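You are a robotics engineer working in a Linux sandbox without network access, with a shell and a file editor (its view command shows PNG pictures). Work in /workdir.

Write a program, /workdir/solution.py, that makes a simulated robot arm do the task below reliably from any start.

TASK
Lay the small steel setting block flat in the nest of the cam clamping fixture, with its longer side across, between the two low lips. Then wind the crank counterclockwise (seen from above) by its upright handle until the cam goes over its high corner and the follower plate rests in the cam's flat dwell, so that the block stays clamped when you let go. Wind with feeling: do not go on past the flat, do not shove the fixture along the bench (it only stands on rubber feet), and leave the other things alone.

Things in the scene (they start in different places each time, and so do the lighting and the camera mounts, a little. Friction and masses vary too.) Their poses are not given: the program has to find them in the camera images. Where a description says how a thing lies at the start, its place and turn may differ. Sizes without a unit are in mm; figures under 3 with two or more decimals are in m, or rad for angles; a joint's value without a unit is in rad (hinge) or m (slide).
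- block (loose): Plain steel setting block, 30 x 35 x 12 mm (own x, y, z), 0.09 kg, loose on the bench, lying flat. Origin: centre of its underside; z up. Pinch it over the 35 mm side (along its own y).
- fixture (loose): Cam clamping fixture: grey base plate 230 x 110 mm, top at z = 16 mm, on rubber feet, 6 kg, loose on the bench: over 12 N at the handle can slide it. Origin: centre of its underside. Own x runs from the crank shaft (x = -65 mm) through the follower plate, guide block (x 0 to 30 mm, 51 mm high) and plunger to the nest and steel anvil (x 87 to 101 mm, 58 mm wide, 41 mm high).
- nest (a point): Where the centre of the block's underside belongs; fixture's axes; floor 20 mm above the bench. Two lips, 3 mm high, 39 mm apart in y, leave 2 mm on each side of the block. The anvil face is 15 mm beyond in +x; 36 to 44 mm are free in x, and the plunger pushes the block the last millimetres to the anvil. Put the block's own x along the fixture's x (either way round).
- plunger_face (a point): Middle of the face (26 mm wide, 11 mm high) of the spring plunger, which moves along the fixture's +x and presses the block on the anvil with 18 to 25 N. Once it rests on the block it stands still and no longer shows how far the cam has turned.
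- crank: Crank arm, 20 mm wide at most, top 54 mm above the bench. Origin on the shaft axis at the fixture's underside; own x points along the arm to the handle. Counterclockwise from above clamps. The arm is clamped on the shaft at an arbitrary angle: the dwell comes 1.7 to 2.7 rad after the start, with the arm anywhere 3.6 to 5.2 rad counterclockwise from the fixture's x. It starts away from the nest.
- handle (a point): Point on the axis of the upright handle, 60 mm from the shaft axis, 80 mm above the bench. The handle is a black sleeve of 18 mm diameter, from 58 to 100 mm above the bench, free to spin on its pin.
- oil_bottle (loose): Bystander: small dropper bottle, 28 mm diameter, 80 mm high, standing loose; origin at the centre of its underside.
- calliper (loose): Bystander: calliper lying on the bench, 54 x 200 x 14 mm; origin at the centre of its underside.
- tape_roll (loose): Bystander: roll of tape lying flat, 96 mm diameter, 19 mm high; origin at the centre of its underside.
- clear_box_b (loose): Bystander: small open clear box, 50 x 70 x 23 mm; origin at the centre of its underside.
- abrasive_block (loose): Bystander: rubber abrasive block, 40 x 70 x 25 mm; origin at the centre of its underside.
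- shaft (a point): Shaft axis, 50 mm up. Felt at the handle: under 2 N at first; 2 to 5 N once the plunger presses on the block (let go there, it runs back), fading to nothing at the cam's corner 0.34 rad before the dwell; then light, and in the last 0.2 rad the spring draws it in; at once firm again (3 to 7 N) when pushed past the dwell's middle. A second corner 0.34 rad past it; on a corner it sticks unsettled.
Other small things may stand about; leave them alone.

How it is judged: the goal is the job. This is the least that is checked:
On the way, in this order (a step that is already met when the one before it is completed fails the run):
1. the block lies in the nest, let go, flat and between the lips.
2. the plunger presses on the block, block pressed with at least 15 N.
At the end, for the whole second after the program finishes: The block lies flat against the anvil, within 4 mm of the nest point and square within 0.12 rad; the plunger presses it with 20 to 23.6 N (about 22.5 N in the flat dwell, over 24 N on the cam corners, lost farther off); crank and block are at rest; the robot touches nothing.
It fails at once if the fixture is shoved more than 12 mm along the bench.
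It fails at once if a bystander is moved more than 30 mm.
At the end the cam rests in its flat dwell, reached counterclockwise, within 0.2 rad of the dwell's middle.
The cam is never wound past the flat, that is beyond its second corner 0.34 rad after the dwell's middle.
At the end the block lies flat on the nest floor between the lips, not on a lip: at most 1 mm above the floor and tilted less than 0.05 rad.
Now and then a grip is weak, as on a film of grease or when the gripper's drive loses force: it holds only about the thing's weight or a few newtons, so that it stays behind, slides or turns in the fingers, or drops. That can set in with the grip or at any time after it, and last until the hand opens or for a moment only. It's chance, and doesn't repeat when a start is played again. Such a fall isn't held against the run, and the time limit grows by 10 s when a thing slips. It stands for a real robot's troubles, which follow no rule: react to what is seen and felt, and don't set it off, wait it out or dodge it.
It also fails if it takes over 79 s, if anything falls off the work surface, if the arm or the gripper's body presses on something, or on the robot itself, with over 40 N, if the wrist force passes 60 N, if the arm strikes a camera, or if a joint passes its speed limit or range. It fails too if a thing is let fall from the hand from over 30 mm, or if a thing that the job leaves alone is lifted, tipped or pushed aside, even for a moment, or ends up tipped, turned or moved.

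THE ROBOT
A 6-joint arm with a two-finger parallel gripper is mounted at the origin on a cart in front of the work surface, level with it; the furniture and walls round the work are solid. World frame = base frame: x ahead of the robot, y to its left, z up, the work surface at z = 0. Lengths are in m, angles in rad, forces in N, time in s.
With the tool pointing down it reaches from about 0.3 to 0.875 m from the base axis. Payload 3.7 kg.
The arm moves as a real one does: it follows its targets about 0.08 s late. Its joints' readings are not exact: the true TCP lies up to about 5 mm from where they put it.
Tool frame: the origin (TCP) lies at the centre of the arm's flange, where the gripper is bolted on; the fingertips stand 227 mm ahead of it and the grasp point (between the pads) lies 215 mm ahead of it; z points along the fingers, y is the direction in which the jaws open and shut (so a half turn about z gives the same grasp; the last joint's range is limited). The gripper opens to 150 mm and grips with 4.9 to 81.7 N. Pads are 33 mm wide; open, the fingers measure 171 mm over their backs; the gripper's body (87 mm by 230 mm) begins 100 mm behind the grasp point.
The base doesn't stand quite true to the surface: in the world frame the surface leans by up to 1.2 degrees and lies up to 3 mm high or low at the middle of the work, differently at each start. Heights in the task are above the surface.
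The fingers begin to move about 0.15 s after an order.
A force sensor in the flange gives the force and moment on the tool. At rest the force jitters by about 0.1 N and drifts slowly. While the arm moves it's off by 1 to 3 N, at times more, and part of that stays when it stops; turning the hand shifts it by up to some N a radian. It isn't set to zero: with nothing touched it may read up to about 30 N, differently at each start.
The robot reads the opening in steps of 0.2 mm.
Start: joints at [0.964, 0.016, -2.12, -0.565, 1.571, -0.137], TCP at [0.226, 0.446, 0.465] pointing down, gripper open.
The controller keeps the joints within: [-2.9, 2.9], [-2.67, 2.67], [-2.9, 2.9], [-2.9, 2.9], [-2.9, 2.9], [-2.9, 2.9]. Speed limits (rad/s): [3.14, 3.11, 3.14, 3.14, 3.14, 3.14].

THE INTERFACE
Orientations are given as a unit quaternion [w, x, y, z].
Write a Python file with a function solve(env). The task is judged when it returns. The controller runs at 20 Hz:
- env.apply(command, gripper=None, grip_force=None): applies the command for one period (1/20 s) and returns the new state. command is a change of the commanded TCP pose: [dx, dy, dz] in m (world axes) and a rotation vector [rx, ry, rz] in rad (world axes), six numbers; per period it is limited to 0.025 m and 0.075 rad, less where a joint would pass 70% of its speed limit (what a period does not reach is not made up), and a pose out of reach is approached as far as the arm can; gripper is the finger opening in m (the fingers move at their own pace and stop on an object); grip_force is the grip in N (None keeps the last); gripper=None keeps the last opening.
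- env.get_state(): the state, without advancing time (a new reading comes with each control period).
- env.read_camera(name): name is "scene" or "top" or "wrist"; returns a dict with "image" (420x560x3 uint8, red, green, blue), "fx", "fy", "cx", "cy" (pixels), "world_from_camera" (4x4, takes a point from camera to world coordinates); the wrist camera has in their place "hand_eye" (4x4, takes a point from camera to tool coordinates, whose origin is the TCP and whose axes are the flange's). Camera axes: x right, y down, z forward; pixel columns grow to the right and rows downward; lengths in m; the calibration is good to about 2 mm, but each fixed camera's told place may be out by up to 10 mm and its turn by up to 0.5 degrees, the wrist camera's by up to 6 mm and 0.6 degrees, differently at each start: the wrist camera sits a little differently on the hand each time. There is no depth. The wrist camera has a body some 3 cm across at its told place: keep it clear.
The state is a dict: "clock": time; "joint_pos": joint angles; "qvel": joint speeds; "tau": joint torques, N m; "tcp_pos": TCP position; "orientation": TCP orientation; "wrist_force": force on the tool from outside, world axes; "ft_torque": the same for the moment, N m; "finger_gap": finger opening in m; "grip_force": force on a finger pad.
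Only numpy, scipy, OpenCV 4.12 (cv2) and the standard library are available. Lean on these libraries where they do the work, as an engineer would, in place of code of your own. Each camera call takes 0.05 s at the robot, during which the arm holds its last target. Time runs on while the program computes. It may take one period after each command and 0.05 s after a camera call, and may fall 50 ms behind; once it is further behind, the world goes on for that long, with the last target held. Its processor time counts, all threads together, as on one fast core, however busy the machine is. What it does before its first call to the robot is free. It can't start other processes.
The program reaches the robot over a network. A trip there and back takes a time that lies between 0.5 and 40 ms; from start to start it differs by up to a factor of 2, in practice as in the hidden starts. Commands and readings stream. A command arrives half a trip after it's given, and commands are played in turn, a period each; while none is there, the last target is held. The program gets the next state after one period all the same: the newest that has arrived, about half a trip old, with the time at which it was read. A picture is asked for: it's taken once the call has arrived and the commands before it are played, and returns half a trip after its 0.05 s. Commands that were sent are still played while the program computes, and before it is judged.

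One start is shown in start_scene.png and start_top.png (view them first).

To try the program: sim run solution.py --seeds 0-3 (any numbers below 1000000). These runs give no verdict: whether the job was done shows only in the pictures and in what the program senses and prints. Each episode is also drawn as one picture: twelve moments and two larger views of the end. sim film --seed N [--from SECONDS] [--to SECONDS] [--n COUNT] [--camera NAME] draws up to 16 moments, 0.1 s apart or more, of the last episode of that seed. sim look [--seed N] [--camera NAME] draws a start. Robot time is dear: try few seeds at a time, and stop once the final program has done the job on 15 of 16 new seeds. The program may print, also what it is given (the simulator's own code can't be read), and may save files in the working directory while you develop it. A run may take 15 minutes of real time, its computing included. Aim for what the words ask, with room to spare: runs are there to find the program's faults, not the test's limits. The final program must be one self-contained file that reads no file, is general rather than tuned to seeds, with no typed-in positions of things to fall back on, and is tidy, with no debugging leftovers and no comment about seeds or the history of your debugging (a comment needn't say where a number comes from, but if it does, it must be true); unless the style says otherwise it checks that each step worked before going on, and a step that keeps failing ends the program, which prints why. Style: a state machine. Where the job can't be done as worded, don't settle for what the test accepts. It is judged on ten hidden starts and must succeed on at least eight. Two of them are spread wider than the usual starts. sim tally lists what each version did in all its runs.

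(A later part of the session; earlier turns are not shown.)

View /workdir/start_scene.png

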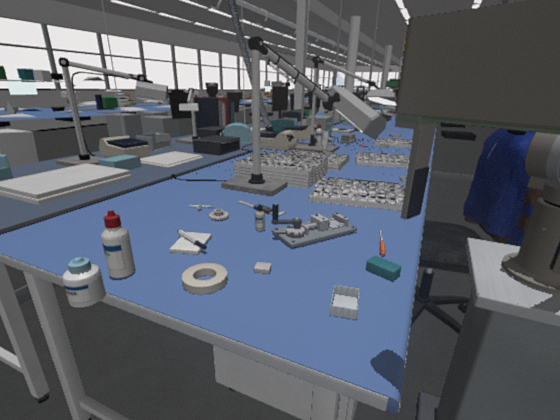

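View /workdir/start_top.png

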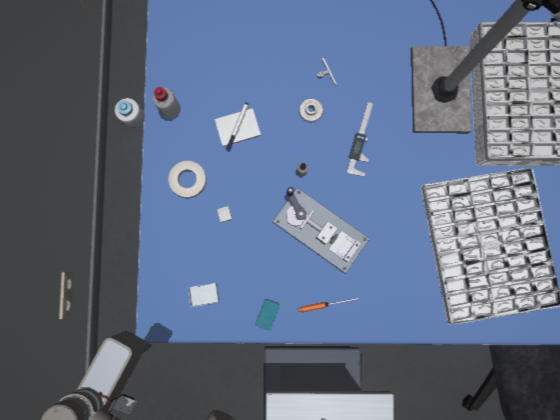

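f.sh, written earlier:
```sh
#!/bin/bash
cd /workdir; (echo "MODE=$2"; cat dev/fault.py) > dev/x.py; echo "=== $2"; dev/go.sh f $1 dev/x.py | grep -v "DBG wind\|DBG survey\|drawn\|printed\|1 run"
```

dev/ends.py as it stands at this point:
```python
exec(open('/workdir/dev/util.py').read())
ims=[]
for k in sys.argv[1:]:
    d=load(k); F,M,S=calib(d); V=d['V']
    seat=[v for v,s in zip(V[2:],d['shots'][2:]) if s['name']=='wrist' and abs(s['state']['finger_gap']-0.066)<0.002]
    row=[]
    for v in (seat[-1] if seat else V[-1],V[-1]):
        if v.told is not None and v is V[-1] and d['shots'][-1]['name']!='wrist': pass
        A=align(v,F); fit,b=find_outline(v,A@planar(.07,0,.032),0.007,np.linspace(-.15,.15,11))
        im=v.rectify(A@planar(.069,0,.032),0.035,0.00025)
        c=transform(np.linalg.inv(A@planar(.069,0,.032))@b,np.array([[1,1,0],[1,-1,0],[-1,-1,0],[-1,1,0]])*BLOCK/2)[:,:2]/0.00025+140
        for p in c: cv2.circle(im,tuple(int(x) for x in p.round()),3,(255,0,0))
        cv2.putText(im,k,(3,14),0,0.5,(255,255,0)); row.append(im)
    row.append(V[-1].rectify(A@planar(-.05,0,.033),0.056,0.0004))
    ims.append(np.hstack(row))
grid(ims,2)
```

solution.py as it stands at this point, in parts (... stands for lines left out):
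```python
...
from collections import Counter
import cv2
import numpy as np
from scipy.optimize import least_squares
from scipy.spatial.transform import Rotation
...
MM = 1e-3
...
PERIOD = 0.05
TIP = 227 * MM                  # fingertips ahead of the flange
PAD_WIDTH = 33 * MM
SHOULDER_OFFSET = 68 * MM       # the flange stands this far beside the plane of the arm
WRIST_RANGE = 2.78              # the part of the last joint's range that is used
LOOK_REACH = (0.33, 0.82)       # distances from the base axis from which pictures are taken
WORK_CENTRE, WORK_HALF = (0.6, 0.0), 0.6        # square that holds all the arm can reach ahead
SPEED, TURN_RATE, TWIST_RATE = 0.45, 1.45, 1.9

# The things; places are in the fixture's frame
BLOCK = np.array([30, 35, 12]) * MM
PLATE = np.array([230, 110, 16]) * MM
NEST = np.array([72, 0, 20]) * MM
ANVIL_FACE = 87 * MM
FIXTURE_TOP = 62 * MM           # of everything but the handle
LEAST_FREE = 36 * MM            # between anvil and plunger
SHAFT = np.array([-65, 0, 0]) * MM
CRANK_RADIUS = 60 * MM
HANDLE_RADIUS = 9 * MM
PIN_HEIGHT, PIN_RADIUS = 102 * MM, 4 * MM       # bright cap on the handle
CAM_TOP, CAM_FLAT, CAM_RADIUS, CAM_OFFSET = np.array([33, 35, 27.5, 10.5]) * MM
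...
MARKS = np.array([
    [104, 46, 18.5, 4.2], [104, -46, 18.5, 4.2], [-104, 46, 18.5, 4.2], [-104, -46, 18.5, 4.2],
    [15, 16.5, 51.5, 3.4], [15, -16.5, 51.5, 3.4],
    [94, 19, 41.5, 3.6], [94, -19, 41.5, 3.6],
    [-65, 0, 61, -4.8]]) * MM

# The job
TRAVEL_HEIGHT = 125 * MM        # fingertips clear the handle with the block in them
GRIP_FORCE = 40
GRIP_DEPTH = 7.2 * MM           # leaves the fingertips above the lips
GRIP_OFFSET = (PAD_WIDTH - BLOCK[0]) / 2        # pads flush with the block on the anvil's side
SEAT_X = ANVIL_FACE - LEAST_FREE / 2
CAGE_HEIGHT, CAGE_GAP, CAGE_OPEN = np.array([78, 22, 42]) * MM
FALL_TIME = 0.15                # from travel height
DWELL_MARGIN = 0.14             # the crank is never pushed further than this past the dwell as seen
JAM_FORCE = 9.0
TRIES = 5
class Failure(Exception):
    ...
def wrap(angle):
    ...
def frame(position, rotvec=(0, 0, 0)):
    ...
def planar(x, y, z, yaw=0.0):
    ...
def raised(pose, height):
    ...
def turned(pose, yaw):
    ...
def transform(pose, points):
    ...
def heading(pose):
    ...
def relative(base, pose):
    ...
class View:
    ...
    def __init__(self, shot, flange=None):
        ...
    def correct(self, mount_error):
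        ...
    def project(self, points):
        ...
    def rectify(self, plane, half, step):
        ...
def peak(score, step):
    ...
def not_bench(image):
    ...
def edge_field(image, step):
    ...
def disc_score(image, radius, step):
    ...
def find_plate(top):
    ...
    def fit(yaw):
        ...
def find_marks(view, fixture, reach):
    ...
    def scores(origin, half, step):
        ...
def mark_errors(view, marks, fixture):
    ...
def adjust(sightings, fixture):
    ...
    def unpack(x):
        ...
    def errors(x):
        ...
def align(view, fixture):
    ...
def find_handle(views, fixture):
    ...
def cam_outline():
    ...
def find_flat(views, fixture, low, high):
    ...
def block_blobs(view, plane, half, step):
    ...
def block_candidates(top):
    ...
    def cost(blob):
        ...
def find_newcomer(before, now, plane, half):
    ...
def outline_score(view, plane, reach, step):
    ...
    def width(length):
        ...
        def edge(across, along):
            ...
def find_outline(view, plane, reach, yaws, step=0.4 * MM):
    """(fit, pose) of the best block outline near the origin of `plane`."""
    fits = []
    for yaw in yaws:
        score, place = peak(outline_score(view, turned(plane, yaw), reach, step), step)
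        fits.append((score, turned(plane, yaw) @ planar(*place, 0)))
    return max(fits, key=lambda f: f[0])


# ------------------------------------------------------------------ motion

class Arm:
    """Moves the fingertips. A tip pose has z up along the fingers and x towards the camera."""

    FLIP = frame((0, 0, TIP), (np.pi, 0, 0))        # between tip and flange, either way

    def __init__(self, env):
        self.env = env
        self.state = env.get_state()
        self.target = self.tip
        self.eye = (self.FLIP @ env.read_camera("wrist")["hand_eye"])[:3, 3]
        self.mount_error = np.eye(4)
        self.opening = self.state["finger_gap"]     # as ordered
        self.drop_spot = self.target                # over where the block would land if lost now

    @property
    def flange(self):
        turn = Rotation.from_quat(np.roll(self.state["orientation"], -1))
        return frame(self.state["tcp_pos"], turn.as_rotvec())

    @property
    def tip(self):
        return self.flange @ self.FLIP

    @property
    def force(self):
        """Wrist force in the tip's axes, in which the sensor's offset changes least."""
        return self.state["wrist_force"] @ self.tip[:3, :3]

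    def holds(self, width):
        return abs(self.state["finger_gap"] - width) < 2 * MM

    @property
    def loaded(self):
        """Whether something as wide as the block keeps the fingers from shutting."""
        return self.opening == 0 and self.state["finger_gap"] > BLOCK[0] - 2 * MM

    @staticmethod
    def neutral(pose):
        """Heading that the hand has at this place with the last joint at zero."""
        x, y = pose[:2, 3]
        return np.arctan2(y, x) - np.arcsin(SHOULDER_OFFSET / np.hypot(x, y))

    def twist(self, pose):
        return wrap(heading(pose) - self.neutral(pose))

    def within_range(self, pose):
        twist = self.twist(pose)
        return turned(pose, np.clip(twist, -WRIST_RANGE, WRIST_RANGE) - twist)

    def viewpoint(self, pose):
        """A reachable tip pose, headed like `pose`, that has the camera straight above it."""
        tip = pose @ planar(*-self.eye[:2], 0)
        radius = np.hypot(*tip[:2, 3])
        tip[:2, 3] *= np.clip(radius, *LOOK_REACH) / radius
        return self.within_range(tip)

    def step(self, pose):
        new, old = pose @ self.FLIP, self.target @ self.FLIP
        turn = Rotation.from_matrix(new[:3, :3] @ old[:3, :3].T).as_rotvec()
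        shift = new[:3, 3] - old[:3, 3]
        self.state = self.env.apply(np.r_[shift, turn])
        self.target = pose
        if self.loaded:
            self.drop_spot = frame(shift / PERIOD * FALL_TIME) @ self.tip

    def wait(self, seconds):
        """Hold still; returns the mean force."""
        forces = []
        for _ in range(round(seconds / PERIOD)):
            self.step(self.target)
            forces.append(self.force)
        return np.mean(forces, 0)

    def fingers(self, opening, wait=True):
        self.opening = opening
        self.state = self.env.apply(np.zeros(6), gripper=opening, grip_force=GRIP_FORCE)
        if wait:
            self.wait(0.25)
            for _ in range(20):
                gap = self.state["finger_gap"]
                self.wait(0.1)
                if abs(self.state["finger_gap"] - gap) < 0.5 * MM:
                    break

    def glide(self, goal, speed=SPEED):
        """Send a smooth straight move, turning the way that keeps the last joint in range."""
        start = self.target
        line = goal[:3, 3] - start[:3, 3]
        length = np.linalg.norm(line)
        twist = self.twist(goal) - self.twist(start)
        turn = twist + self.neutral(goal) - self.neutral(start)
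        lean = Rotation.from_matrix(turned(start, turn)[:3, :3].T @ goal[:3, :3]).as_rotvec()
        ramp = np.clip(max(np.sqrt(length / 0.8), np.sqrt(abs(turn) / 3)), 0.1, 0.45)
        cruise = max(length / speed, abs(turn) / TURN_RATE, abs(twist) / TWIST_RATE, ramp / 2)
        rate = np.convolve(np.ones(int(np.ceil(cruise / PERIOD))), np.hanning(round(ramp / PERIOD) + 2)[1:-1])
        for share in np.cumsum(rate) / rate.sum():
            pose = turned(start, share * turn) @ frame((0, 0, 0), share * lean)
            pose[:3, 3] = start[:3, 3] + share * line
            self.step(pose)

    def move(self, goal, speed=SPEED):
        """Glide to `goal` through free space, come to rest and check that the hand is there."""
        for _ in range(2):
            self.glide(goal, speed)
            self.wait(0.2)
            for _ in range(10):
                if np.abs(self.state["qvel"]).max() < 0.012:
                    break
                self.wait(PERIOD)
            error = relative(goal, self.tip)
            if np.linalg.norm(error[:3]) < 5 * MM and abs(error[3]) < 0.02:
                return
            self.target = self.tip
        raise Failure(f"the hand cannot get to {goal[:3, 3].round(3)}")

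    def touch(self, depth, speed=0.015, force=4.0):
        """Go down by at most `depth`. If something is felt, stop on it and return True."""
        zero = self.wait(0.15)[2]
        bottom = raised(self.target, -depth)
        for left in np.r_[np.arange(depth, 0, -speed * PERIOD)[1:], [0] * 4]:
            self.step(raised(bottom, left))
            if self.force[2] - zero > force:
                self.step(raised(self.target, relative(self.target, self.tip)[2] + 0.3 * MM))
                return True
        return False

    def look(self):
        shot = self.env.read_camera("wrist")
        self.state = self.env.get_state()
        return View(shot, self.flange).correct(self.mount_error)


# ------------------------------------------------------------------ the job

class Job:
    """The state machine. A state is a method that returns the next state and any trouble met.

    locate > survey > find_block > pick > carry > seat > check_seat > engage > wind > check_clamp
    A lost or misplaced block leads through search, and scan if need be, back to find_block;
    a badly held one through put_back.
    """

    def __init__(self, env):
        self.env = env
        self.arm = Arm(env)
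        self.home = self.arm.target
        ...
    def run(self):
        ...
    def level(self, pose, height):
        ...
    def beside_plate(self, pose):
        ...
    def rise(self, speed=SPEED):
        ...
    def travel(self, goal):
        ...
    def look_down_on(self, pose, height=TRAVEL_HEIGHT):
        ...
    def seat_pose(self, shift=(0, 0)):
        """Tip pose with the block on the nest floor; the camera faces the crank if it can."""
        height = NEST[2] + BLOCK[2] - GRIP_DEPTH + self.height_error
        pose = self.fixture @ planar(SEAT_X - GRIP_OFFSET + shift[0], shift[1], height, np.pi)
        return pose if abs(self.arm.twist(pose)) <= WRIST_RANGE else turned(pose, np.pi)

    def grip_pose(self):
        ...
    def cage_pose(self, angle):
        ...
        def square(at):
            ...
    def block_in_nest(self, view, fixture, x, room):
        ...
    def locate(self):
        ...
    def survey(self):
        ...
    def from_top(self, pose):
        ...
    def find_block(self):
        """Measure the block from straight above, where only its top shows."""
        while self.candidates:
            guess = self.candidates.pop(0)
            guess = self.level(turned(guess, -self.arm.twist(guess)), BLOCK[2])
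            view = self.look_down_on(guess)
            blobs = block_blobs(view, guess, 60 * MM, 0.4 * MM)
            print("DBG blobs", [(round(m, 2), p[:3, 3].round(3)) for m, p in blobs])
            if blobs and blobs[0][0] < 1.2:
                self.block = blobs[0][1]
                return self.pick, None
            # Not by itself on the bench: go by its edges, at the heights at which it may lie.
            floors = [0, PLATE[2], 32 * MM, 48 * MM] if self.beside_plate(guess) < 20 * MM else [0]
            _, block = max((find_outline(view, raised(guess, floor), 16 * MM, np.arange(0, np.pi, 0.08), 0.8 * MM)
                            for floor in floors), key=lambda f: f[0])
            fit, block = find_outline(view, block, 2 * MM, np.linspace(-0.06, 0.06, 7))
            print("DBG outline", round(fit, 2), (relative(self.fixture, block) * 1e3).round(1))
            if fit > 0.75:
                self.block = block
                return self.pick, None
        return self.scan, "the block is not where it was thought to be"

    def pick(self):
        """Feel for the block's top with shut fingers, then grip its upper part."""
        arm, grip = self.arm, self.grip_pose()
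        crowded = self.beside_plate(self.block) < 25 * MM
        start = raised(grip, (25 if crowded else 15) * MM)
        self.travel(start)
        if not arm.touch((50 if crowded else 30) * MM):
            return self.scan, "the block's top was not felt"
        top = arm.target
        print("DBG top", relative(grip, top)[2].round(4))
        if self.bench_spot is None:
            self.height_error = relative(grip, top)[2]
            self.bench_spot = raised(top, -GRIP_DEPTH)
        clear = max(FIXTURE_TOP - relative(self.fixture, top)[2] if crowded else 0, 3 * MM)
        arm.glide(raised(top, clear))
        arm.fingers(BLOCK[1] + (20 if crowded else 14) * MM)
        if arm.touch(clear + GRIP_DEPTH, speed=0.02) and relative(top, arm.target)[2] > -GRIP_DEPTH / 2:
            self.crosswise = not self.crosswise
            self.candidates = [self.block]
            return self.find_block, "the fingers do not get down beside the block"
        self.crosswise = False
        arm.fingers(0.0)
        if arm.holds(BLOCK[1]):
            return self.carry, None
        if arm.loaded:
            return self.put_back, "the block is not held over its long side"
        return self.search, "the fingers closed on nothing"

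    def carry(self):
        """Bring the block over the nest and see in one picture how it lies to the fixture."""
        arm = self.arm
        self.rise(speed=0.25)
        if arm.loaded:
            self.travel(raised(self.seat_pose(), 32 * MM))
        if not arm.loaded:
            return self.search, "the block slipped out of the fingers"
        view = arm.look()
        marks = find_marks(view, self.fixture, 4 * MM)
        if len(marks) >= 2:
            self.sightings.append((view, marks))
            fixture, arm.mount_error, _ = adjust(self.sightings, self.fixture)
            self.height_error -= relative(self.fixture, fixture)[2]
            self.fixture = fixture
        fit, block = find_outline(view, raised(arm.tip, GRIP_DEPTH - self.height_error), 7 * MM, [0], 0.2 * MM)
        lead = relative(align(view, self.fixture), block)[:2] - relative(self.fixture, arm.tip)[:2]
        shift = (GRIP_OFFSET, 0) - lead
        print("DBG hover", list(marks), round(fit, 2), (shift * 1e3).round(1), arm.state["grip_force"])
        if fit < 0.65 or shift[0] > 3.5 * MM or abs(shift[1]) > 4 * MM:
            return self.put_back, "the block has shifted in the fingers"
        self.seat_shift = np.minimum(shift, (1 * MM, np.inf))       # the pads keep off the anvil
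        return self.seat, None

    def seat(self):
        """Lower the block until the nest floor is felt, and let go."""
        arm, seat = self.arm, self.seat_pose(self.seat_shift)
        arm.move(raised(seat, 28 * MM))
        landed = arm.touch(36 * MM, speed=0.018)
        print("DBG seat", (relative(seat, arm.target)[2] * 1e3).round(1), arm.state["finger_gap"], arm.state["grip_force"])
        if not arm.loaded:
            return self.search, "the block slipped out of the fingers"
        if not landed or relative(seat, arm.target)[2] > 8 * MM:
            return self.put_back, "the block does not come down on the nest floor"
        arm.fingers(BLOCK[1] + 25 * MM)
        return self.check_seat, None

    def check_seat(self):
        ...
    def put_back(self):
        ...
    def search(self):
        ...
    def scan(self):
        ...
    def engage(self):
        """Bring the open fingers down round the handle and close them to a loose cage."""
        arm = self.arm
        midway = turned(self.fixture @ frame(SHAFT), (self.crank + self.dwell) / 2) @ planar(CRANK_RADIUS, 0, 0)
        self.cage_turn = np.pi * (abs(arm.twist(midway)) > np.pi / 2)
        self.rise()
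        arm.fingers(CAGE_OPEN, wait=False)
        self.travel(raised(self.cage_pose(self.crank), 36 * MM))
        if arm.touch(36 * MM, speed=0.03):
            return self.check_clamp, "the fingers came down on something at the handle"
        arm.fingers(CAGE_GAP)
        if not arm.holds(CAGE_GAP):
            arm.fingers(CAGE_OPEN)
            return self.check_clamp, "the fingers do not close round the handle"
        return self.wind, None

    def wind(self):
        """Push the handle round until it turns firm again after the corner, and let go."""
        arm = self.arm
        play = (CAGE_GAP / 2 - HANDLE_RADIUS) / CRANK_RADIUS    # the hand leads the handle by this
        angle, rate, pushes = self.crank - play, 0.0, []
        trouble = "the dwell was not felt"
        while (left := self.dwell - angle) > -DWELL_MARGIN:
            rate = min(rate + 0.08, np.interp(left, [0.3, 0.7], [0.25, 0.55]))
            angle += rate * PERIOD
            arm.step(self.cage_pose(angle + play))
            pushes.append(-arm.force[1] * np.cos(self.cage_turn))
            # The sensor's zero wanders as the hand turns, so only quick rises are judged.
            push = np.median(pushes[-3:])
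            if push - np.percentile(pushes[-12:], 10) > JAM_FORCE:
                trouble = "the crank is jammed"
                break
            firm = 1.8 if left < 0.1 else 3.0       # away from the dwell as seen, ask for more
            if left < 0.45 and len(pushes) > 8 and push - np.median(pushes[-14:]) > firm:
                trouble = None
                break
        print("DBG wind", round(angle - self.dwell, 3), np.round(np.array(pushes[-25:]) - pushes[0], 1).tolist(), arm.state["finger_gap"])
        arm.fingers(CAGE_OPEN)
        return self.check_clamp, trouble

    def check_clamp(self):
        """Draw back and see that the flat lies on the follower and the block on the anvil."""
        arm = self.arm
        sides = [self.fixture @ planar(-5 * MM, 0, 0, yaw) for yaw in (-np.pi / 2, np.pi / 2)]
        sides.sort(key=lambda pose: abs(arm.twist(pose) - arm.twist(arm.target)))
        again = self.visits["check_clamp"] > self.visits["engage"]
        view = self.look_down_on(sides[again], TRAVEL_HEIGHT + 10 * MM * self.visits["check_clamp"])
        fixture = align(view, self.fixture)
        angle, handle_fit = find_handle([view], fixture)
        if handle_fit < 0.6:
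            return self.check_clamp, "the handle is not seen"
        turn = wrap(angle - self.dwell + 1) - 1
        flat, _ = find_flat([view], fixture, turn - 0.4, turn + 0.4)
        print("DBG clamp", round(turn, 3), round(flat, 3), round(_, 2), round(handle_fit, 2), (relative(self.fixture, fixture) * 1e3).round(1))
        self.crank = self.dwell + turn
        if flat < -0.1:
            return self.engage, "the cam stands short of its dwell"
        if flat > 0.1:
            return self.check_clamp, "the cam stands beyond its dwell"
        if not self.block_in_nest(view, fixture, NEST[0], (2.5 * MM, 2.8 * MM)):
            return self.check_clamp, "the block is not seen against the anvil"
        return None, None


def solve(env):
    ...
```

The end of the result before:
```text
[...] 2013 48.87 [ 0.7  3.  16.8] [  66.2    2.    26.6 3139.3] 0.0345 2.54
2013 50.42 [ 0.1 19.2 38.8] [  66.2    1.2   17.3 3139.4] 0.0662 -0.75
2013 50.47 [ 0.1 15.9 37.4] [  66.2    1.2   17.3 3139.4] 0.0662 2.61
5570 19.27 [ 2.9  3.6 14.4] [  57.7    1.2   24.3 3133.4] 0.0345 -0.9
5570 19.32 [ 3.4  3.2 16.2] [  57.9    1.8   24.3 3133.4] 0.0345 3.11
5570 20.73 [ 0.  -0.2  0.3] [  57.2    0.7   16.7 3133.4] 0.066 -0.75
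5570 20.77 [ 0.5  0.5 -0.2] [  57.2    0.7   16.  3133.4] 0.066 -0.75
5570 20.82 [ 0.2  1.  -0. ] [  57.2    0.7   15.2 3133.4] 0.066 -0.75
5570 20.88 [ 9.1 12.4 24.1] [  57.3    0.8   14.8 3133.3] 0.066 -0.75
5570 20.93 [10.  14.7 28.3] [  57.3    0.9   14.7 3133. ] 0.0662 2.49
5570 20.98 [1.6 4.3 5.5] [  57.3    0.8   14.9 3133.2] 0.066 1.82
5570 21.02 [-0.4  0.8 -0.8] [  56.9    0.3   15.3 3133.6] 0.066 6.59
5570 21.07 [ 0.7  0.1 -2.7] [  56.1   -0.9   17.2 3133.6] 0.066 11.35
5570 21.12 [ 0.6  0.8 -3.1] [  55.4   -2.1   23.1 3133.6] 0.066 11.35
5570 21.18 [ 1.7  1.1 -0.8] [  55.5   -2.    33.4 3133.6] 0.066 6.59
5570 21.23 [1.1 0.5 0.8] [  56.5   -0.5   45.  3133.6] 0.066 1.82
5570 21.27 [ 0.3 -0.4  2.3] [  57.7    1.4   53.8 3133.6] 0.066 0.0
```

```bash
cd /workdir; python3 - <<'E'
s=open('solution.py').read()
def rep(a,b):
    global s
    assert s.count(a)==1,(s.count(a),a)
    s=s.replace(a,b)
def between(a,b,new):
    global s
    i=s.index(a); j=s.index(b,i); s=s[:i]+new+s[j:]
rep('SPEED, TURN_RATE, TWIST_RATE = 0.45, 1.45, 1.9\n','''SPEED, TURN_RATE, TWIST_RATE = 0.45, 1.45, 1.9
FEEL_SPEED, CREEP_SPEED = 0.013, 0.006          # the arm is stiff: the force of a touch grows with these
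TOUCH_FORCE = 4.0
''')
rep('def touch(self, depth, speed=0.015, force=4.0):','def touch(self, depth, speed=FEEL_SPEED):')
rep('zero > force:','zero > TOUCH_FORCE:'); rep('zero > force / 2:        #','zero > TOUCH_FORCE / 2:  #')
rep('''        arm.move(raised(seat, 28 * MM))
        landed = arm.touch(36 * MM, speed=0.018)''','''        arm.move(raised(seat, 26 * MM))
        landed = arm.touch(34 * MM)''')
rep('''        self.travel(raised(self.cage_pose(self.crank), 36 * MM))
        if arm.touch(36 * MM, speed=0.025):
            return self.check_clamp, "the fingers came down on something at the handle"
''','''        cage = self.cage_pose(self.crank)
        self.travel(raised(cage, PIN_HEIGHT - CAGE_HEIGHT + 8 * MM))
        if arm.touch(16 * MM):
            return self.check_clamp, "the fingers came down on the handle"
        arm.move(cage)
''')
rep('STRADDLE = 66 * MM ','STRADDLE = 80 * MM ')
rep('''GRIP_OFFSET = (''','''ABOVE_PLATE = NEST[2] + BLOCK[2] - GRIP_DEPTH - PLATE[2]        # fingertips, with the block seated
GRIP_OFFSET = (''')
rep('''        height = NEST[2] + BLOCK[2] - GRIP_DEPTH + self.height_error
        return self.fixture @ planar(SEAT_X''','''        height = PLATE[2] + ABOVE_PLATE + self.height_error
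        return self.fixture @ planar(SEAT_X''')
between('        x, y, height, _ = relative(self.fixture, self.block)\n','        options = []','''        height = relative(self.fixture, self.block)[2]
''')
rep('''            if fit > 0.75:
                self.block = block
                return self.pick, None
''','''            if fit > 0.75:
                self.block = block
                in_nest = np.abs(relative(self.fixture, block)[:2] - (SEAT_X, 0)).max() < 13 * MM
                return (self.regrip if in_nest else self.pick), None
''')
between('''        arm.fingers(0.0)
        if arm.holds(BLOCK[1]):''','    def carry(self','''        return self.grip, None

    def regrip(self):
        """Straddle a block that lies anyhow in the nest, taking the height from the plate."""
        arm = self.arm
        x = relative(self.fixture, self.block)[0]
        seat = self.seat_pose((min(x - SEAT_X, 0), 0))
        arm.fingers(STRADDLE, wait=False)
        self.travel(raised(seat, 18 * MM))
        if arm.touch(18 * MM + ABOVE_PLATE - 6 * MM) or not arm.touch(12 * MM, CREEP_SPEED):
            return self.scan, "the plate was not felt beside the nest"
        arm.move(raised(arm.target, ABOVE_PLATE))
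        return self.grip, None

    def grip(self):
        """Close the fingers and tell from their gap what they hold."""
        arm = self.arm
        opening = arm.opening
        arm.fingers(0.0)
        if arm.holds(BLOCK[1]):
            self.grip_view = arm.look()
            return self.carry, None
        if arm.loaded:
            return self.put_back, "the block is not held over its long side"
        arm.fingers(opening)
        self.candidates = [self.block]
        return self.find_block, "the fingers did not close on the block"

''')
between('        release = arm.target\n','        for height in (30','''        release = arm.target
        self.block = raised(release, GRIP_DEPTH)
        arm.glide(raised(release, 2.5 * MM - ABOVE_PLATE), FEEL_SPEED)
        felt = arm.touch(5 * MM, CREEP_SPEED)
        print("DBG floor", round((relative(arm.target, release)[2] - ABOVE_PLATE) * 1e3, 2))
        if not felt or relative(arm.target, release)[2] > ABOVE_PLATE + 0.6 * LIP:
            return self.regrip, "the block was let go above the nest floor"
''')
rep('''        return self.find_block, "the block is not seen in the nest"''','''        self.candidates = [release]
        return self.find_block, "the block is not seen in the nest"''')
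rep('SEAT_X, (6 * MM, 3 * MM)','SEAT_X, (7 * MM, 3 * MM)')
rep('angle, rate, pushes = self.crank - play, 0.0, []','''angle, rate = self.crank - play, 0.0
        pushes = [-arm.wait(0.15)[1] * np.cos(self.cage_turn)] * 14''')
rep(' and len(pushes) > 8','')
between('        flat, _ = find_flat([view], fixture, turn','        if not self.block_in_nest(view, fixture, NEST','''        self.crank = self.dwell + turn
        print("DBG clamp", round(turn, 3), np.round(find_flat([view], fixture, turn - 0.45, turn + 0.45), 2), round(handle_fit, 2), (relative(self.fixture, fixture) * 1e3).round(1))
        if abs(turn) > 0.1:         # not where the dwell was expected: look at the flat itself
            flat, _ = find_flat([view], fixture, turn - 0.45, turn + 0.45)
            if flat > 0.1:
                return self.check_clamp, "the cam stands beyond its dwell"
            if flat < -0.1:
                if turn > 0:
                    self.dwell = self.crank - flat
                return self.engage, "the cam stands short of its dwell"
''')
rep('''    locate > survey > find_block > pick > carry > seat > check_seat > engage > wind > check_clamp
    A lost or misplaced block leads through search, and scan if need be, back to find_block;
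    a badly held one through put_back.
''','''    The usual way is locate, survey, find_block, pick, grip, carry, seat, check_seat, engage,
    wind, check_clamp. A lost block leads through search, and scan if need be, back to
    find_block, and a badly held one through put_back; one badly seated goes to regrip.
''')
open('solution.py','w').write(s)
E
sed -i 's/-0.066)<0.002/-0.080)<0.002/' dev/ends.py
dev/f.sh 14 "('shift',0,0.0035)"; dev/f.sh 17 "('drop',0.03,1)"; dev/f.sh 18 "('drop',0.1,1)"; dev/f.sh 19 "('short',0.6)"
```

```text
=== ('shift',0,0.0035)
seed 14: ran (49.43 s, 0.59 s of it while the program computed)
  peaks (forces smoothed over 0.04 s; joint_speed as a share of its limit): {'wrist_N': 13.21, 'joint_speed': 0.57}
      0.0 s  locate: ok
      5.9 s  survey: ok
    DBG blobs [(np.float64(0.29), array([0.414, 0.241, 0.008]))]
      8.5 s  find_block: ok
    DBG top -0.0006
     14.7 s  pick: ok
     15.2 s  grip: ok
    DBG hover [0, 4, 5, 8] 1.29 [-1.3  0.7] 39.99881207942963
     18.3 s  carry: ok
    INJECT
    DBG seat 5.5 0.034515 40.000038743019104
     21.4 s  seat: ok
    DBG floor 2.5
     23.1 s  check_seat: the block was let go above the nest floor
     28.0 s  regrip: ok
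     28.6 s  grip: ok
    DBG hover [0, 4, 5, 8] 1.13 [-2.7  0.7] 39.98403310775757
     30.3 s  carry: ok
    DBG seat 3.0 0.034515 40.00912249088287
     33.6 s  seat: ok
    DBG floor 0.83
    DBG nest 1.17 [0.8 0.  0.  0. ]
     35.9 s  check_seat: ok
     40.5 s  engage: ok
     46.6 s  wind: ok
    DBG clamp 0.015 [-0.04  0.24] 0.89 [ 0.3  0.3  0.2 -0.1]
    DBG nest 0.93 [ 0.4 -0.4  0.  -0. ]
     48.0 s  check_clamp: ok
    Done: the block is clamped and the cam rests in its dwell.
    REC 2013
=== ('drop',0.03,1)
seed 17: ran (50.94 s, 0.75 s of it while the program computed)
  peaks (forces smoothed over 0.04 s; joint_speed as a share of its limit): {'wrist_N': 11.07, 'joint_speed': 0.61}
      0.0 s  locate: ok
      6.3 s  survey: ok
    DBG blobs [(np.float64(0.36), array([0.555, 0.291, 0.017]))]
      8.2 s  find_block: ok
    DBG top -0.0033
     14.7 s  pick: ok
     15.1 s  grip: ok
    INJECT [-0.022 -0.005  0.102 -0.044]
     17.6 s  carry: the block slipped out of the fingers
     17.6 s  search: the block is not on the open bench there
    DBG scan False [array([   67.,    -8.,    31., -1650.]), array([   67.,    -4.,    62., -3141.]), array([-545., -224.,   22., 1492.])]
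     20.4 s  scan: ok
    DBG blobs []
    DBG outline 0.77 [  67.7   -8.5   44.  -243.4]
     22.2 s  find_block: ok
     28.4 s  regrip: ok
     29.1 s  grip: ok
    DBG hover [0, 4, 5, 8] 1.08 [ 3.1 -0.6] 39.659862661319494
     30.7 s  carry: ok
    DBG seat 1.4 0.034692 39.66336255303759
     34.1 s  seat: ok
    DBG floor 1.0
    DBG nest 0.95 [ -2.    0.1  -0.  -60. ]
     36.3 s  check_seat: ok
     41.4 s  engage: ok
     47.0 s  wind: ok
    DBG clamp -0.01 [0.01 0.31] 0.91 [-0.1  0.  -0.   0. ]
    DBG nest 0.94 [ 0.4 -0.4  0.  -0. ]
     49.5 s  check_clamp: ok
    Done: the block is clamped and the cam rests in its dwell.
    REC 178
=== ('drop',0.1,1)
seed 18: ran (50.61 s, 0.57 s of it while the program computed)
  peaks (forces smoothed over 0.04 s; joint_speed as a share of its limit): {'wrist_N': 12.79, 'joint_speed': 0.61}
      0.0 s  locate: ok
      6.0 s  survey: ok
    DBG blobs [(np.float64(0.33), array([0.474, 0.295, 0.013]))]
      8.2 s  find_block: ok
    DBG top -0.0028
     13.2 s  pick: ok
     13.6 s  grip: ok
    INJECT [-0.002 -0.094  0.103  1.134]
     16.9 s  carry: the block slipped out of the fingers
     16.9 s  search: the block is not on the open bench there
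    DBG scan False [array([  61.,  109.,   31., -634.]), array([   68.,    29.,   125., -2585.]), array([  63.,  109.,   11., -551.])]
     20.0 s  scan: ok
    DBG blobs [(np.float64(0.45), array([0.546, 0.18 , 0.014]))]
     21.7 s  find_block: ok
    DBG top 0.0005
     26.4 s  pick: ok
     26.8 s  grip: ok
    DBG hover [0, 4, 5, 8] 1.34 [ 0.7 -0.3] 40.000104904174805
     30.8 s  carry: ok
    DBG seat 1.4 0.034515 40.00042140483856
     34.1 s  seat: ok
    DBG floor 0.75
    DBG nest 1.1 [0.  0.4 0.  0. ]
     36.4 s  check_seat: ok
     41.6 s  engage: ok
     47.5 s  wind: ok
    DBG clamp -0.02 [0.03 0.34] 0.97 [ 0.3  0.1  0.4 -0.8]
    DBG nest 1.0 [ 0.4  1.2 -0.   0. ]
     49.2 s  check_clamp: ok
    Done: the block is clamped and the cam rests in its dwell.
    REC 1438
=== ('short',0.6)
seed 19: ran (45.61 s, 0.52 s of it while the program computed)
  peaks (forces smoothed over 0.04 s; joint_speed as a share of its limit): {'wrist_N': 13.1, 'joint_speed': 0.6}
      0.0 s  locate: ok
      6.1 s  survey: ok
    DBG blobs [(np.float64(0.4), array([0.48 , 0.443, 0.012]))]
      8.1 s  find_block: ok
    DBG top 0.0004
     14.0 s  pick: ok
     14.5 s  grip: ok
    DBG hover [0, 4, 5, 8] 1.25 [-0.6  1.3] 39.99846160411835
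     17.5 s  carry: ok
    DBG seat 2.2 0.034515 40.00763475894928
     20.8 s  seat: ok
    DBG floor 0.69
    DBG nest 1.02 [-0.   0.4  0.  -0. ]
     23.0 s  check_seat: ok
     29.2 s  engage: ok
     33.4 s  wind: the dwell was not felt
    DBG clamp -1.235 [-1.22  0.38] 0.97 [-0.2  0.5 -0.1  0.1]
     34.5 s  check_clamp: the cam stands short of its dwell
     38.6 s  engage: ok
     42.8 s  wind: ok
    DBG clamp -0.01 [0.01 0.29] 0.99 [-0.1  0.2 -0.2 -0.1]
    DBG nest 0.96 [ 0.4  0.4  0.  -0. ]
     44.2 s  check_clamp: ok
    Done: the block is clamped and the cam rests in its dwell.
    REC 8618
```

```bash
cd /workdir; python3 - <<'E'
s=open('solution.py').read()
def rep(a,b):
    global s
    assert s.count(a)==1,(s.count(a),a)
    s=s.replace(a,b)
rep('''            floors = [0, PLATE[2], 32 * MM, 48 * MM] if self.beside_plate(guess) < 20 * MM else [0]
''','''            at_fixture = self.beside_plate(guess) < 20 * MM
            floors = np.arange(4 if at_fixture else 1) * PLATE[2]
''')
rep('if fit > 0.75:','if fit > (0.65 if at_fixture else 0.9):     # steel on steel shows faintly')
rep('''        arm.fingers(opening)
        self.candidates = [self.block]
        return self.find_block, "the fingers did not close on the block"''','''        arm.fingers(opening)
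        return self.search, "the fingers did not close on the block"''')
rep('arm.touch(5 * MM, CREEP_SPEED)','arm.touch(5.5 * MM, CREEP_SPEED)')
rep('0.6 * LIP','0.7 * LIP')
open('dev/sol_dbg.py','w').write(s)
s=''.join(l for l in s.splitlines(True) if 'print("DBG' not in l)
open('solution.py','w').write(s)
E
sed -n '1,75p;335,800p' solution.py; awk 'length>112' solution.py; python3 -m pyflakes solution.py
```

```text
"""Seat the setting block in the cam fixture's nest and wind the cam into its flat dwell.

The top camera says roughly where things are. Wrist pictures of the fixture's screw heads
then give its pose and calibrate the wrist camera. Heights are found by touch. The crank is
wound with the handle caged between the pads, so that it is pushed only along its circle,
until the far side of the dwell is felt; the cam's flat, seen beforehand, says where to
expect that and where to stop at the latest.

Poses are 4x4 matrices in the world frame with z up. A block pose is that of its top face.
"""
from collections import Counter

import cv2
import numpy as np
from scipy.optimize import least_squares
from scipy.spatial.transform import Rotation

cv2.setNumThreads(1)
MM = 1e-3

# The robot
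PERIOD = 0.05
TIP = 227 * MM                  # fingertips ahead of the flange
PAD_WIDTH, FINGER_THICKNESS = 33 * MM, 11 * MM
SHOULDER_OFFSET = 68 * MM       # the flange stands this far beside the plane of the arm
WRIST_RANGE = 2.78              # the part of the last joint's range that is used
LOOK_REACH = (0.33, 0.82)       # distances from the base axis from which pictures are taken
WORK_CENTRE, WORK_HALF = (0.6, 0.0), 0.6        # square that holds all the arm can reach ahead
SPEED, TURN_RATE, TWIST_RATE = 0.45, 1.45, 1.9
FEEL_SPEED, CREEP_SPEED = 0.013, 0.006          # the arm is stiff: the force of a touch grows with these
TOUCH_FORCE = 4.0

# The things; places are in the fixture's frame
BLOCK = np.array([30, 35, 12]) * MM
PLATE = np.array([230, 110, 16]) * MM
NEST = np.array([72, 0, 20]) * MM
ANVIL_FACE = 87 * MM
LIP = 3 * MM
LEAST_FREE = 36 * MM            # between anvil and plunger
SHAFT = np.array([-65, 0, 0]) * MM
CRANK_RADIUS = 60 * MM
HANDLE_RADIUS = 9 * MM
PIN_HEIGHT, PIN_RADIUS = 102 * MM, 4 * MM       # bright cap on the handle
CAM_TOP, CAM_FLAT, CAM_RADIUS, CAM_OFFSET = np.array([33, 35, 27.5, 10.5]) * MM
# What stands in the fingers' way: least x, greatest x, half width, height.
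RELIEF = np.array([
    [-115, 115, 55, 16],        # base plate
    [42, 87, 29, 23],           # nest
    [87, 101, 29, 41],          # anvil
    [30, 51, 13, 33],           # plunger
    [0, 30, 25, 51],            # guide block
    [-27, 0, 29, 40],           # follower
    [-103, -27, 38, 62]]) * MM  # cam and hub
# Screw heads and the shaft's cap: x, y, z, radius (negative for a bright mark).
MARKS = np.array([
    [104, 46, 18.5, 4.2], [104, -46, 18.5, 4.2], [-104, 46, 18.5, 4.2], [-104, -46, 18.5, 4.2],
    [15, 16.5, 51.5, 3.4], [15, -16.5, 51.5, 3.4],
    [94, 19, 41.5, 3.6], [94, -19, 41.5, 3.6],
    [-65, 0, 61, -4.8]]) * MM

# The job
TRAVEL_HEIGHT = 125 * MM        # fingertips clear the handle with the block in them
GRIP_FORCE = 40
GRIP_DEPTH = 7.2 * MM           # leaves the fingertips above the lips
ABOVE_PLATE = NEST[2] + BLOCK[2] - GRIP_DEPTH - PLATE[2]        # fingertips, with the block seated
GRIP_OFFSET = (PAD_WIDTH - BLOCK[0]) / 2        # pads flush with the block on the anvil's side
SEAT_X = ANVIL_FACE - LEAST_FREE / 2
STRADDLE = 80 * MM              # opening at which the fingers reach the plate beside the nest
CAGE_HEIGHT, CAGE_GAP, CAGE_OPEN = np.array([78, 22, 42]) * MM
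FALL_TIME = 0.15                # from travel height
DWELL_MARGIN = 0.14             # the crank is never pushed further than this past the dwell as seen
JAM_FORCE = 9.0
TRIES = 5


    """Where on `plane` a block-sized grey thing has turned up between two pictures, or None."""
    step = 2 * MM
    old, new = (view.rectify(plane, half, step) for view in (before, now))
    change = np.clip(cv2.absdiff(old, new).max(2) / 15 - 0.5, 0, 1) * not_bench(new)
    share, place = peak(cv2.GaussianBlur(change, (0, 0), 10 * MM / step), step)
    return plane @ planar(*place, 0) if share > 0.1 else None


def outline_score(view, plane, reach, step):
    """How well the edges of a block square to `plane` fit, at each place within `reach`."""
    n, margin = round(reach / step), round(26 * MM / step)
    log = np.log(view.rectify(plane, (n + margin) * step, step).astype(np.float32) + 10)
    channels = cv2.transform(log, np.array([[1 / 3, 1 / 3, 1 / 3], [2, -2, 0], [0, -2, 2]]))
    channels = cv2.GaussianBlur(channels, (0, 0), 0.5 * MM / step)
    eye = transform(np.linalg.inv(plane), view.pose[:3, 3])
    parallax = eye[:2] * BLOCK[2] / (eye[2] + BLOCK[2])     # of the underside against the top

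    def width(length):
        return int(length / step) | 1

    total = 0
    for axis in (0, 1):
        image = channels if axis == 0 else np.ascontiguousarray(channels.transpose(1, 0, 2))
        slope = np.gradient(cv2.blur(image, (1, width(6 * MM))), step / MM, axis=1)
        edges = cv2.blur(np.log1p(np.linalg.norm(slope, axis=2) / 0.02), (1, width(0.9 * BLOCK[1 - axis])))
        edges = np.sqrt(np.maximum(edges - cv2.blur(edges, (width(5 * MM), 1)), 0)).astype(np.float32)

        def edge(across, along):
            at = n + margin + np.array([across, along]) / step
            part = cv2.getRectSubPix(edges, (2 * n + 1,) * 2, at)
            return part if axis == 0 else part.T

        for side in np.array([-0.5, 0.5]) * BLOCK[axis]:
            total = total + edge(side, 0)
            if eye[axis] / side > 3:
                total = total + 0.5 * edge(side + parallax[axis] - side * BLOCK[2] / eye[2], parallax[1 - axis])
    return total / 4


def find_outline(view, plane, reach, yaws, step=0.4 * MM):
    """(fit, pose) of the best block outline near the origin of `plane`."""
    fits = []
    for yaw in yaws:
        score, place = peak(outline_score(view, turned(plane, yaw), reach, step), step)
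        fits.append((score, turned(plane, yaw) @ planar(*place, 0)))
    return max(fits, key=lambda f: f[0])


def find_held_block(views, height):
    """(fit, x and y in the tip's frame) of the block between the pads, its top at `height`."""
    step = 0.2 * MM
    scores = [outline_score(view, raised(view.flange @ TIP_FLANGE, height), 7 * MM, step) for view in views]
    return peak(np.mean(scores, 0), step)


# ------------------------------------------------------------------ motion

class Arm:
    """Moves the fingertips, feels and looks."""

    def __init__(self, env):
        self.env = env
        self.state = env.get_state()
        self.target = self.tip
        self.eye = (TIP_FLANGE @ env.read_camera("wrist")["hand_eye"])[:3, 3]
        self.mount_error = np.eye(4)
        self.opening = self.state["finger_gap"]     # as ordered
        self.drop_spot = self.target                # over where the block would land if lost now

    @property
    def flange(self):
        turn = Rotation.from_quat(np.roll(self.state["orientation"], -1))
        return frame(self.state["tcp_pos"], turn.as_rotvec())

    @property
    def tip(self):
        return self.flange @ TIP_FLANGE

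    @property
    def force(self):
        """Wrist force in the tip's axes, in which the sensor's offset changes least."""
        return self.state["wrist_force"] @ self.tip[:3, :3]

    def holds(self, width):
        return abs(self.state["finger_gap"] - width) < 2 * MM

    @property
    def loaded(self):
        """Whether something as wide as the block keeps the fingers from shutting."""
        return self.opening == 0 and self.state["finger_gap"] > BLOCK[0] - 2 * MM

    @staticmethod
    def neutral(pose):
        """Heading that the hand has at this place with the last joint at zero."""
        x, y = pose[:2, 3]
        return np.arctan2(y, x) - np.arcsin(SHOULDER_OFFSET / np.hypot(x, y))

    def twist(self, pose):
        return wrap(heading(pose) - self.neutral(pose))

    def within_range(self, pose):
        twist = self.twist(pose)
        return turned(pose, np.clip(twist, -WRIST_RANGE, WRIST_RANGE) - twist)

    def viewpoint(self, pose):
        """A reachable tip pose, headed like `pose`, that has the camera straight above it."""
        tip = pose @ planar(*-self.eye[:2], 0)
        radius = np.hypot(*tip[:2, 3])
        tip[:2, 3] *= np.clip(radius, *LOOK_REACH) / radius
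        return self.within_range(tip)

    def step(self, pose):
        new, old = pose @ TIP_FLANGE, self.target @ TIP_FLANGE
        turn = Rotation.from_matrix(new[:3, :3] @ old[:3, :3].T).as_rotvec()
        shift = new[:3, 3] - old[:3, 3]
        self.state = self.env.apply(np.r_[shift, turn])
        self.target = pose
        if self.loaded:
            self.drop_spot = frame(shift / PERIOD * FALL_TIME) @ self.tip

    def wait(self, seconds):
        """Hold still; returns the mean force."""
        forces = []
        for _ in range(round(seconds / PERIOD)):
            self.step(self.target)
            forces.append(self.force)
        return np.mean(forces, 0)

    def fingers(self, opening, wait=True):
        self.opening = opening
        self.state = self.env.apply(np.zeros(6), gripper=opening, grip_force=GRIP_FORCE)
        if wait:
            self.wait(0.25)
            for _ in range(20):
                gap = self.state["finger_gap"]
                self.wait(0.1)
                if abs(self.state["finger_gap"] - gap) < 0.5 * MM:
                    break

    def glide(self, goal, speed=SPEED):
        """Send a smooth straight move, turning the way that keeps the last joint in range."""
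        start = self.target
        line = goal[:3, 3] - start[:3, 3]
        length = np.linalg.norm(line)
        twist = self.twist(goal) - self.twist(start)
        turn = twist + self.neutral(goal) - self.neutral(start)
        lean = Rotation.from_matrix(turned(start, turn)[:3, :3].T @ goal[:3, :3]).as_rotvec()
        ramp = np.clip(max(np.sqrt(length / 0.8), np.sqrt(abs(turn) / 3)), 0.1, 0.45)
        cruise = max(length / speed, abs(turn) / TURN_RATE, abs(twist) / TWIST_RATE, ramp / 2)
        rate = np.convolve(np.ones(int(np.ceil(cruise / PERIOD))), np.hanning(round(ramp / PERIOD) + 2)[1:-1])
        for share in np.cumsum(rate) / rate.sum():
            pose = turned(start, share * turn) @ frame((0, 0, 0), share * lean)
            pose[:3, 3] = start[:3, 3] + share * line
            self.step(self.within_range(pose))

    def move(self, goal, speed=SPEED):
        """Glide to `goal` through free space, come to rest and check that the hand is there."""
        for _ in range(2):
            self.glide(goal, speed)
            self.wait(0.2)
            for _ in range(10):
                if np.abs(self.state["qvel"]).max() < 0.012:
                    break
                self.wait(PERIOD)
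            error = relative(goal, self.tip)
            if np.linalg.norm(error[:3]) < 5 * MM and abs(error[3]) < 0.02:
                return
            self.target = self.tip
        raise Failure(f"the hand cannot get to {goal[:3, 3].round(3)}")

    def touch(self, depth, speed=FEEL_SPEED):
        """Go down by at most `depth`. If something is felt, stop on it and return True."""
        zero = self.wait(0.15)[2]
        bottom = raised(self.target, -depth)
        for left in np.r_[np.arange(depth, 0, -speed * PERIOD)[1:], [0] * 4]:
            self.step(raised(bottom, left))
            if self.force[2] - zero > TOUCH_FORCE:
                self.step(raised(self.target, relative(self.target, self.tip)[2] + 0.3 * MM))
                if self.force[2] - zero > TOUCH_FORCE / 2:  # the arm lags: a real contact still shows
                    return True
        return False

    def look(self):
        shot = self.env.read_camera("wrist")
        self.state = self.env.get_state()
        return View(shot, self.flange).correct(self.mount_error)


# ------------------------------------------------------------------ the job

class Job:
    """The state machine. A state is a method that returns the next state and any trouble met.

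    The usual way is locate, survey, find_block, pick, grip, carry, seat, check_seat, engage,
    wind, check_clamp. A lost block leads through search, and scan if need be, back to
    find_block, and a badly held one through put_back; one badly seated goes to regrip.
    """

    def __init__(self, env):
        self.env = env
        self.arm = Arm(env)
        self.home = self.arm.target
        self.visits = Counter()
        self.first_top = None       # the top camera's view of the start
        self.rough_fixture = None   # the fixture's pose in that view
        self.fixture = None
        self.sightings = []         # (wrist view, marks found in it)
        self.candidates = []        # places where the block may lie
        self.block = None
        self.grip_view = None       # of the block just gripped
        self.bench_spot = None      # tip pose in which the block was first gripped
        self.height_error = 0.0     # heights as felt less heights as seen
        self.seat_turn = np.pi      # which way round the hand is in the nest
        self.seat_shift = (0, 0)    # of the hand, to make up for how the block sits in it
        self.crank = None           # angle of the crank arm from the fixture's x
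        self.dwell = None           # the same with the cam in its dwell
        self.cage_turn = 0.0        # which way round the hand is on the handle

    def run(self):
        state, last_trouble = self.locate, None
        while state is not None:
            name = state.__name__
            self.visits[name] += 1
            if self.visits[name] > TRIES:
                raise Failure(f"{name} was tried {TRIES} times; last, {last_trouble}")
            state, trouble = state()
            last_trouble = trouble or last_trouble
            print(f"{self.arm.state['clock']:5.1f} s  {name}: {trouble or 'ok'}")

    # Helpers

    def level(self, pose, height):
        """`pose` made level with the bench, at a height above it."""
        x, y, _, yaw = relative(self.fixture, pose)
        return self.fixture @ planar(x, y, height, yaw)

    def beside_plate(self, pose):
        """How far `pose` is outside the fixture's base plate."""
        return np.max(np.abs(relative(self.fixture, pose)[:2]) - PLATE[:2] / 2)

    def rise(self, speed=SPEED):
        if relative(self.fixture, self.arm.target)[2] < TRAVEL_HEIGHT - 2 * MM:
            self.arm.glide(self.level(self.arm.target, TRAVEL_HEIGHT), speed)

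    def travel(self, goal):
        """Go up, across above everything, and down to `goal`."""
        self.rise()
        if relative(self.fixture, goal)[2] < TRAVEL_HEIGHT - 2 * MM:
            self.arm.glide(self.level(goal, TRAVEL_HEIGHT))
        self.arm.move(goal)

    def bring(self, goal):
        """Travel with the block; stops and returns False once it is lost."""
        self.rise(speed=0.25)
        if self.arm.loaded:
            self.arm.glide(self.level(goal, TRAVEL_HEIGHT))
        if self.arm.loaded:
            self.arm.move(goal)
        return self.arm.loaded

    def look_down_on(self, pose, height=TRAVEL_HEIGHT):
        """A picture from straight above `pose`, with the hand headed like it and shut."""
        self.rise()
        self.arm.fingers(0.0, wait=False)
        self.arm.move(self.arm.viewpoint(self.level(pose, height)))
        return self.arm.look()

    def seat_pose(self, shift=(0, 0)):
        """Tip pose with the block on the nest floor."""
        height = PLATE[2] + ABOVE_PLATE + self.height_error
        return self.fixture @ planar(SEAT_X - GRIP_OFFSET + shift[0], shift[1], height, self.seat_turn)

    def relief_under(self, grip, inner, outer):
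        """The fixture's greatest height under the pads, between two openings of the fingers."""
        across = np.linspace(inner / 2, outer / 2 + FINGER_THICKNESS, 9)
        points = [(x, y, 0) for x in np.linspace(-0.5, 0.5, 7) * PAD_WIDTH for y in np.r_[across, -across]]
        x, y, _ = transform(np.linalg.inv(self.fixture) @ grip, points).T[..., None]
        return np.max(((x > RELIEF[:, 0]) & (x < RELIEF[:, 1]) & (abs(y) < RELIEF[:, 2])) * RELIEF[:, 3])

    def choose_grip(self):
        """Tip pose on the block's top and the finger opening: over its long side if there is room."""
        arm, seat = self.arm, self.seat_pose()
        height = relative(self.fixture, self.block)[2]
        options = []
        for slide in np.array([0, 10, -10]) * MM:
            for yaw, width in ((0, BLOCK[1]), (np.pi / 2, BLOCK[0])):
                offset = planar(slide - GRIP_OFFSET * np.cos(self.seat_turn), 0, self.height_error)
                grips = [turned(self.block, yaw + half) @ offset for half in (0, np.pi)]
                grip = min((g for g in grips if abs(arm.twist(g)) <= WRIST_RANGE),
                           key=lambda g: sum(abs(arm.twist(g) - arm.twist(p)) for p in (arm.target, seat)))
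                options.append((grip, width + 14 * MM))
        return min(options, key=lambda o: max(self.relief_under(o[0], o[1], o[1]), height - GRIP_DEPTH))

    def cage_pose(self, angle):
        """Tip pose round the handle, the pads square to its path as far as the last joint allows."""
        def square(at):
            hub = self.fixture @ planar(*SHAFT[:2], CAGE_HEIGHT + self.height_error, at)
            return hub @ planar(CRANK_RADIUS, 0, 0, self.cage_turn)

        midway = self.arm.twist(square((self.crank + self.dwell) / 2))
        twist = midway + wrap(self.arm.twist(square(angle)) - midway)
        return turned(square(angle), np.clip(twist, -WRIST_RANGE, WRIST_RANGE) - twist)

    def block_in_nest(self, view, fixture, x, room):
        """Whether the picture shows the block square in the nest, within `room` of (x, 0)."""
        wanted = fixture @ planar(x, 0, NEST[2] + BLOCK[2])
        fit, block = find_outline(view, wanted, 8 * MM, np.linspace(-0.15, 0.15, 11))
        error = np.abs(relative(wanted, block))
        return fit > 0.65 and (error[:2] < room).all() and error[3] < 0.1

    def from_top(self, pose):
        """A place seen by the top camera, rid of the error that it makes on the fixture."""
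        return frame(self.fixture[:3, 3] - self.rough_fixture[:3, 3]) @ pose

    # States

    def locate(self):
        """Find the fixture and the block roughly with the top camera."""
        self.first_top = View(self.env.read_camera("top"))
        self.fixture = self.rough_fixture = find_plate(self.first_top)
        if self.fixture is None:
            return self.locate, "the top camera does not show the fixture"
        self.candidates = block_candidates(self.first_top)[:3]
        return self.survey, None

    def survey(self):
        """Measure the fixture, the crank and the cam from three sides."""
        arm = self.arm
        low = TRAVEL_HEIGHT + 15 * MM * (self.visits["survey"] - 1)
        heights = (low + 65 * MM, low)      # higher where the plate lies up and down the picture
        poses = [self.fixture @ planar(-10 * MM, 0, heights[k % 2], k * np.pi / 2) for k in range(4)]
        poses = sorted(sorted(poses, key=lambda pose: abs(arm.twist(pose)))[:3], key=arm.twist)
        if arm.twist(poses[1]) < arm.twist(arm.target):
            poses.reverse()
        views = [self.look_down_on(pose, pose[2, 3]) for pose in poses]
        for guess in (self.fixture, turned(self.fixture, np.pi)):
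            self.sightings = [(view, find_marks(view, guess, 32 * MM)) for view in views]
            if min(len(marks) for _, marks in self.sightings) >= 5:
                fixture, mount_error, error = adjust(self.sightings, guess)
                if error < 1.0:
                    break
        else:
            return self.survey, "the fixture's screw heads are not where they should be"
        self.crank, handle_fit = find_handle(views, fixture)
        flat, flat_fit = find_flat(views, fixture, -3.0, -1.4)
        if handle_fit < 0.6 or flat_fit < 0.1:
            return self.survey, "the handle or the cam's flat is not seen"
        self.rough_fixture, self.fixture, arm.mount_error = guess, fixture, mount_error
        self.dwell = self.crank - flat
        if abs(arm.twist(self.seat_pose())) > WRIST_RANGE - 0.05:       # else the camera faces the crank
            self.seat_turn = 0.0
        self.candidates = [self.from_top(pose) for pose in self.candidates]
        return (self.find_block if self.candidates else self.scan), None

    def find_block(self):
        """Measure the block from straight above, where only its top shows."""
        while self.candidates:
            guess = self.candidates.pop(0)
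            guess = self.level(turned(guess, -self.arm.twist(guess)), BLOCK[2])
            view = self.look_down_on(guess)
            blobs = block_blobs(view, guess, 60 * MM, 0.4 * MM)
            if blobs and blobs[0][0] < 1.2:
                self.block = blobs[0][1]
                return self.pick, None
            # Not by itself on the bench: go by its edges, at the heights at which it may lie.
            at_fixture = self.beside_plate(guess) < 20 * MM
            floors = np.arange(4 if at_fixture else 1) * PLATE[2]
            _, block = max((find_outline(view, raised(guess, floor), 16 * MM, np.arange(0, np.pi, 0.08), 0.8 * MM)
                            for floor in floors), key=lambda f: f[0])
            fit, block = find_outline(view, block, 2 * MM, np.linspace(-0.06, 0.06, 7))
            if fit > (0.65 if at_fixture else 0.9):     # steel on steel shows faintly
                self.block = block
                in_nest = np.abs(relative(self.fixture, block)[:2] - (SEAT_X, 0)).max() < 13 * MM
                return (self.regrip if in_nest else self.pick), None
        return self.scan, "the block is not where it was thought to be"

    def pick(self):
        """Feel for the block's top with shut fingers, then grip its upper part."""
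        arm = self.arm
        grip, opening = self.choose_grip()
        doubt = (22 if self.beside_plate(self.block) < 20 * MM else 15) * MM    # it may lean on something
        self.travel(raised(grip, doubt))
        if not arm.touch(2 * doubt):
            return self.scan, "the block's top was not felt"
        top = arm.target
        if self.bench_spot is None:
            self.height_error = relative(grip, top)[2]
            self.bench_spot = raised(top, -GRIP_DEPTH)
        height = relative(self.fixture, top)[2] - self.height_error
        clear = max(self.relief_under(top, 0, opening + 4 * MM) - height, 0) + 3 * MM
        arm.glide(raised(top, clear))
        arm.fingers(opening)
        if arm.touch(clear + GRIP_DEPTH) and relative(top, arm.target)[2] > -GRIP_DEPTH / 3:
            self.candidates = [self.block]
            return self.find_block, "the fingers do not get down beside the block"
        return self.grip, None

    def regrip(self):
        """Straddle a block that lies anyhow in the nest, taking the height from the plate."""
        arm = self.arm
        x = relative(self.fixture, self.block)[0]
        seat = self.seat_pose((min(x - SEAT_X, 0), 0))
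        arm.fingers(STRADDLE, wait=False)
        self.travel(raised(seat, 18 * MM))
        if arm.touch(18 * MM + ABOVE_PLATE - 6 * MM) or not arm.touch(12 * MM, CREEP_SPEED):
            return self.scan, "the plate was not felt beside the nest"
        arm.move(raised(arm.target, ABOVE_PLATE))
        return self.grip, None

    def grip(self):
        """Close the fingers and tell from their gap what they hold."""
        arm = self.arm
        opening = arm.opening
        arm.fingers(0.0)
        if arm.holds(BLOCK[1]):
            self.grip_view = arm.look()
            return self.carry, None
        if arm.loaded:
            return self.put_back, "the block is not held over its long side"
        arm.fingers(opening)
        return self.search, "the fingers did not close on the block"

    def carry(self):
        """Bring the block over the nest and see in one picture how it lies to the fixture."""
        arm = self.arm
        if not self.bring(raised(self.seat_pose(), 32 * MM)):
            return self.search, "the block slipped out of the fingers"
        view = arm.look()
        marks = find_marks(view, self.fixture, 4 * MM)
        if len(marks) >= 2:
            self.sightings.append((view, marks))
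            fixture, arm.mount_error, _ = adjust(self.sightings, self.fixture)
            self.height_error -= relative(self.fixture, fixture)[2]
            self.fixture = fixture
        height = GRIP_DEPTH - self.height_error
        fit, place = find_held_block([view, self.grip_view.correct(arm.mount_error)], height)
        block = arm.tip @ planar(*place, height)
        lead = relative(align(view, self.fixture), block)[:2] - relative(self.fixture, arm.tip)[:2]
        shift = (GRIP_OFFSET, 0) - lead
        if fit < 0.65 or not -5 * MM < shift[0] < 3.5 * MM or abs(shift[1]) > 4 * MM:
            return self.put_back, "the block does not sit well in the fingers"
        self.seat_shift = min(shift[0], 1 * MM), shift[1]       # the pads keep off the anvil
        return self.seat, None

    def seat(self):
        """Lower the block until it is felt to land, and let go."""
        arm, seat = self.arm, self.seat_pose(self.seat_shift)
        arm.move(raised(seat, 26 * MM))
        landed = arm.touch(34 * MM)
        if not arm.loaded:
            return self.search, "the block slipped out of the fingers"
        if not landed or relative(seat, arm.target)[2] > 9 * MM:
            return self.put_back, "the block does not come down in the nest"
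        arm.fingers(STRADDLE)
        return self.check_seat, None

    def check_seat(self):
        """Feel that the block was let go at the floor's height, and see that it lies there."""
        arm = self.arm
        release = arm.target
        self.block = raised(release, GRIP_DEPTH)
        arm.glide(raised(release, 2.5 * MM - ABOVE_PLATE), FEEL_SPEED)
        felt = arm.touch(5.5 * MM, CREEP_SPEED)
        if not felt or relative(arm.target, release)[2] > ABOVE_PLATE + 0.7 * LIP:
            return self.regrip, "the block was let go above the nest floor"
        for height in (30 * MM, 65 * MM):       # the hand's shadow falls differently in the two
    best = least_squares(lambda x: np.r_[mark_errors(view, marks, fixture @ planar(*x)).ravel(), 0.4 * x / prior],
            _, block = max((find_outline(view, raised(guess, floor), 16 * MM, np.arange(0, np.pi, 0.08), 0.8 * MM)
```

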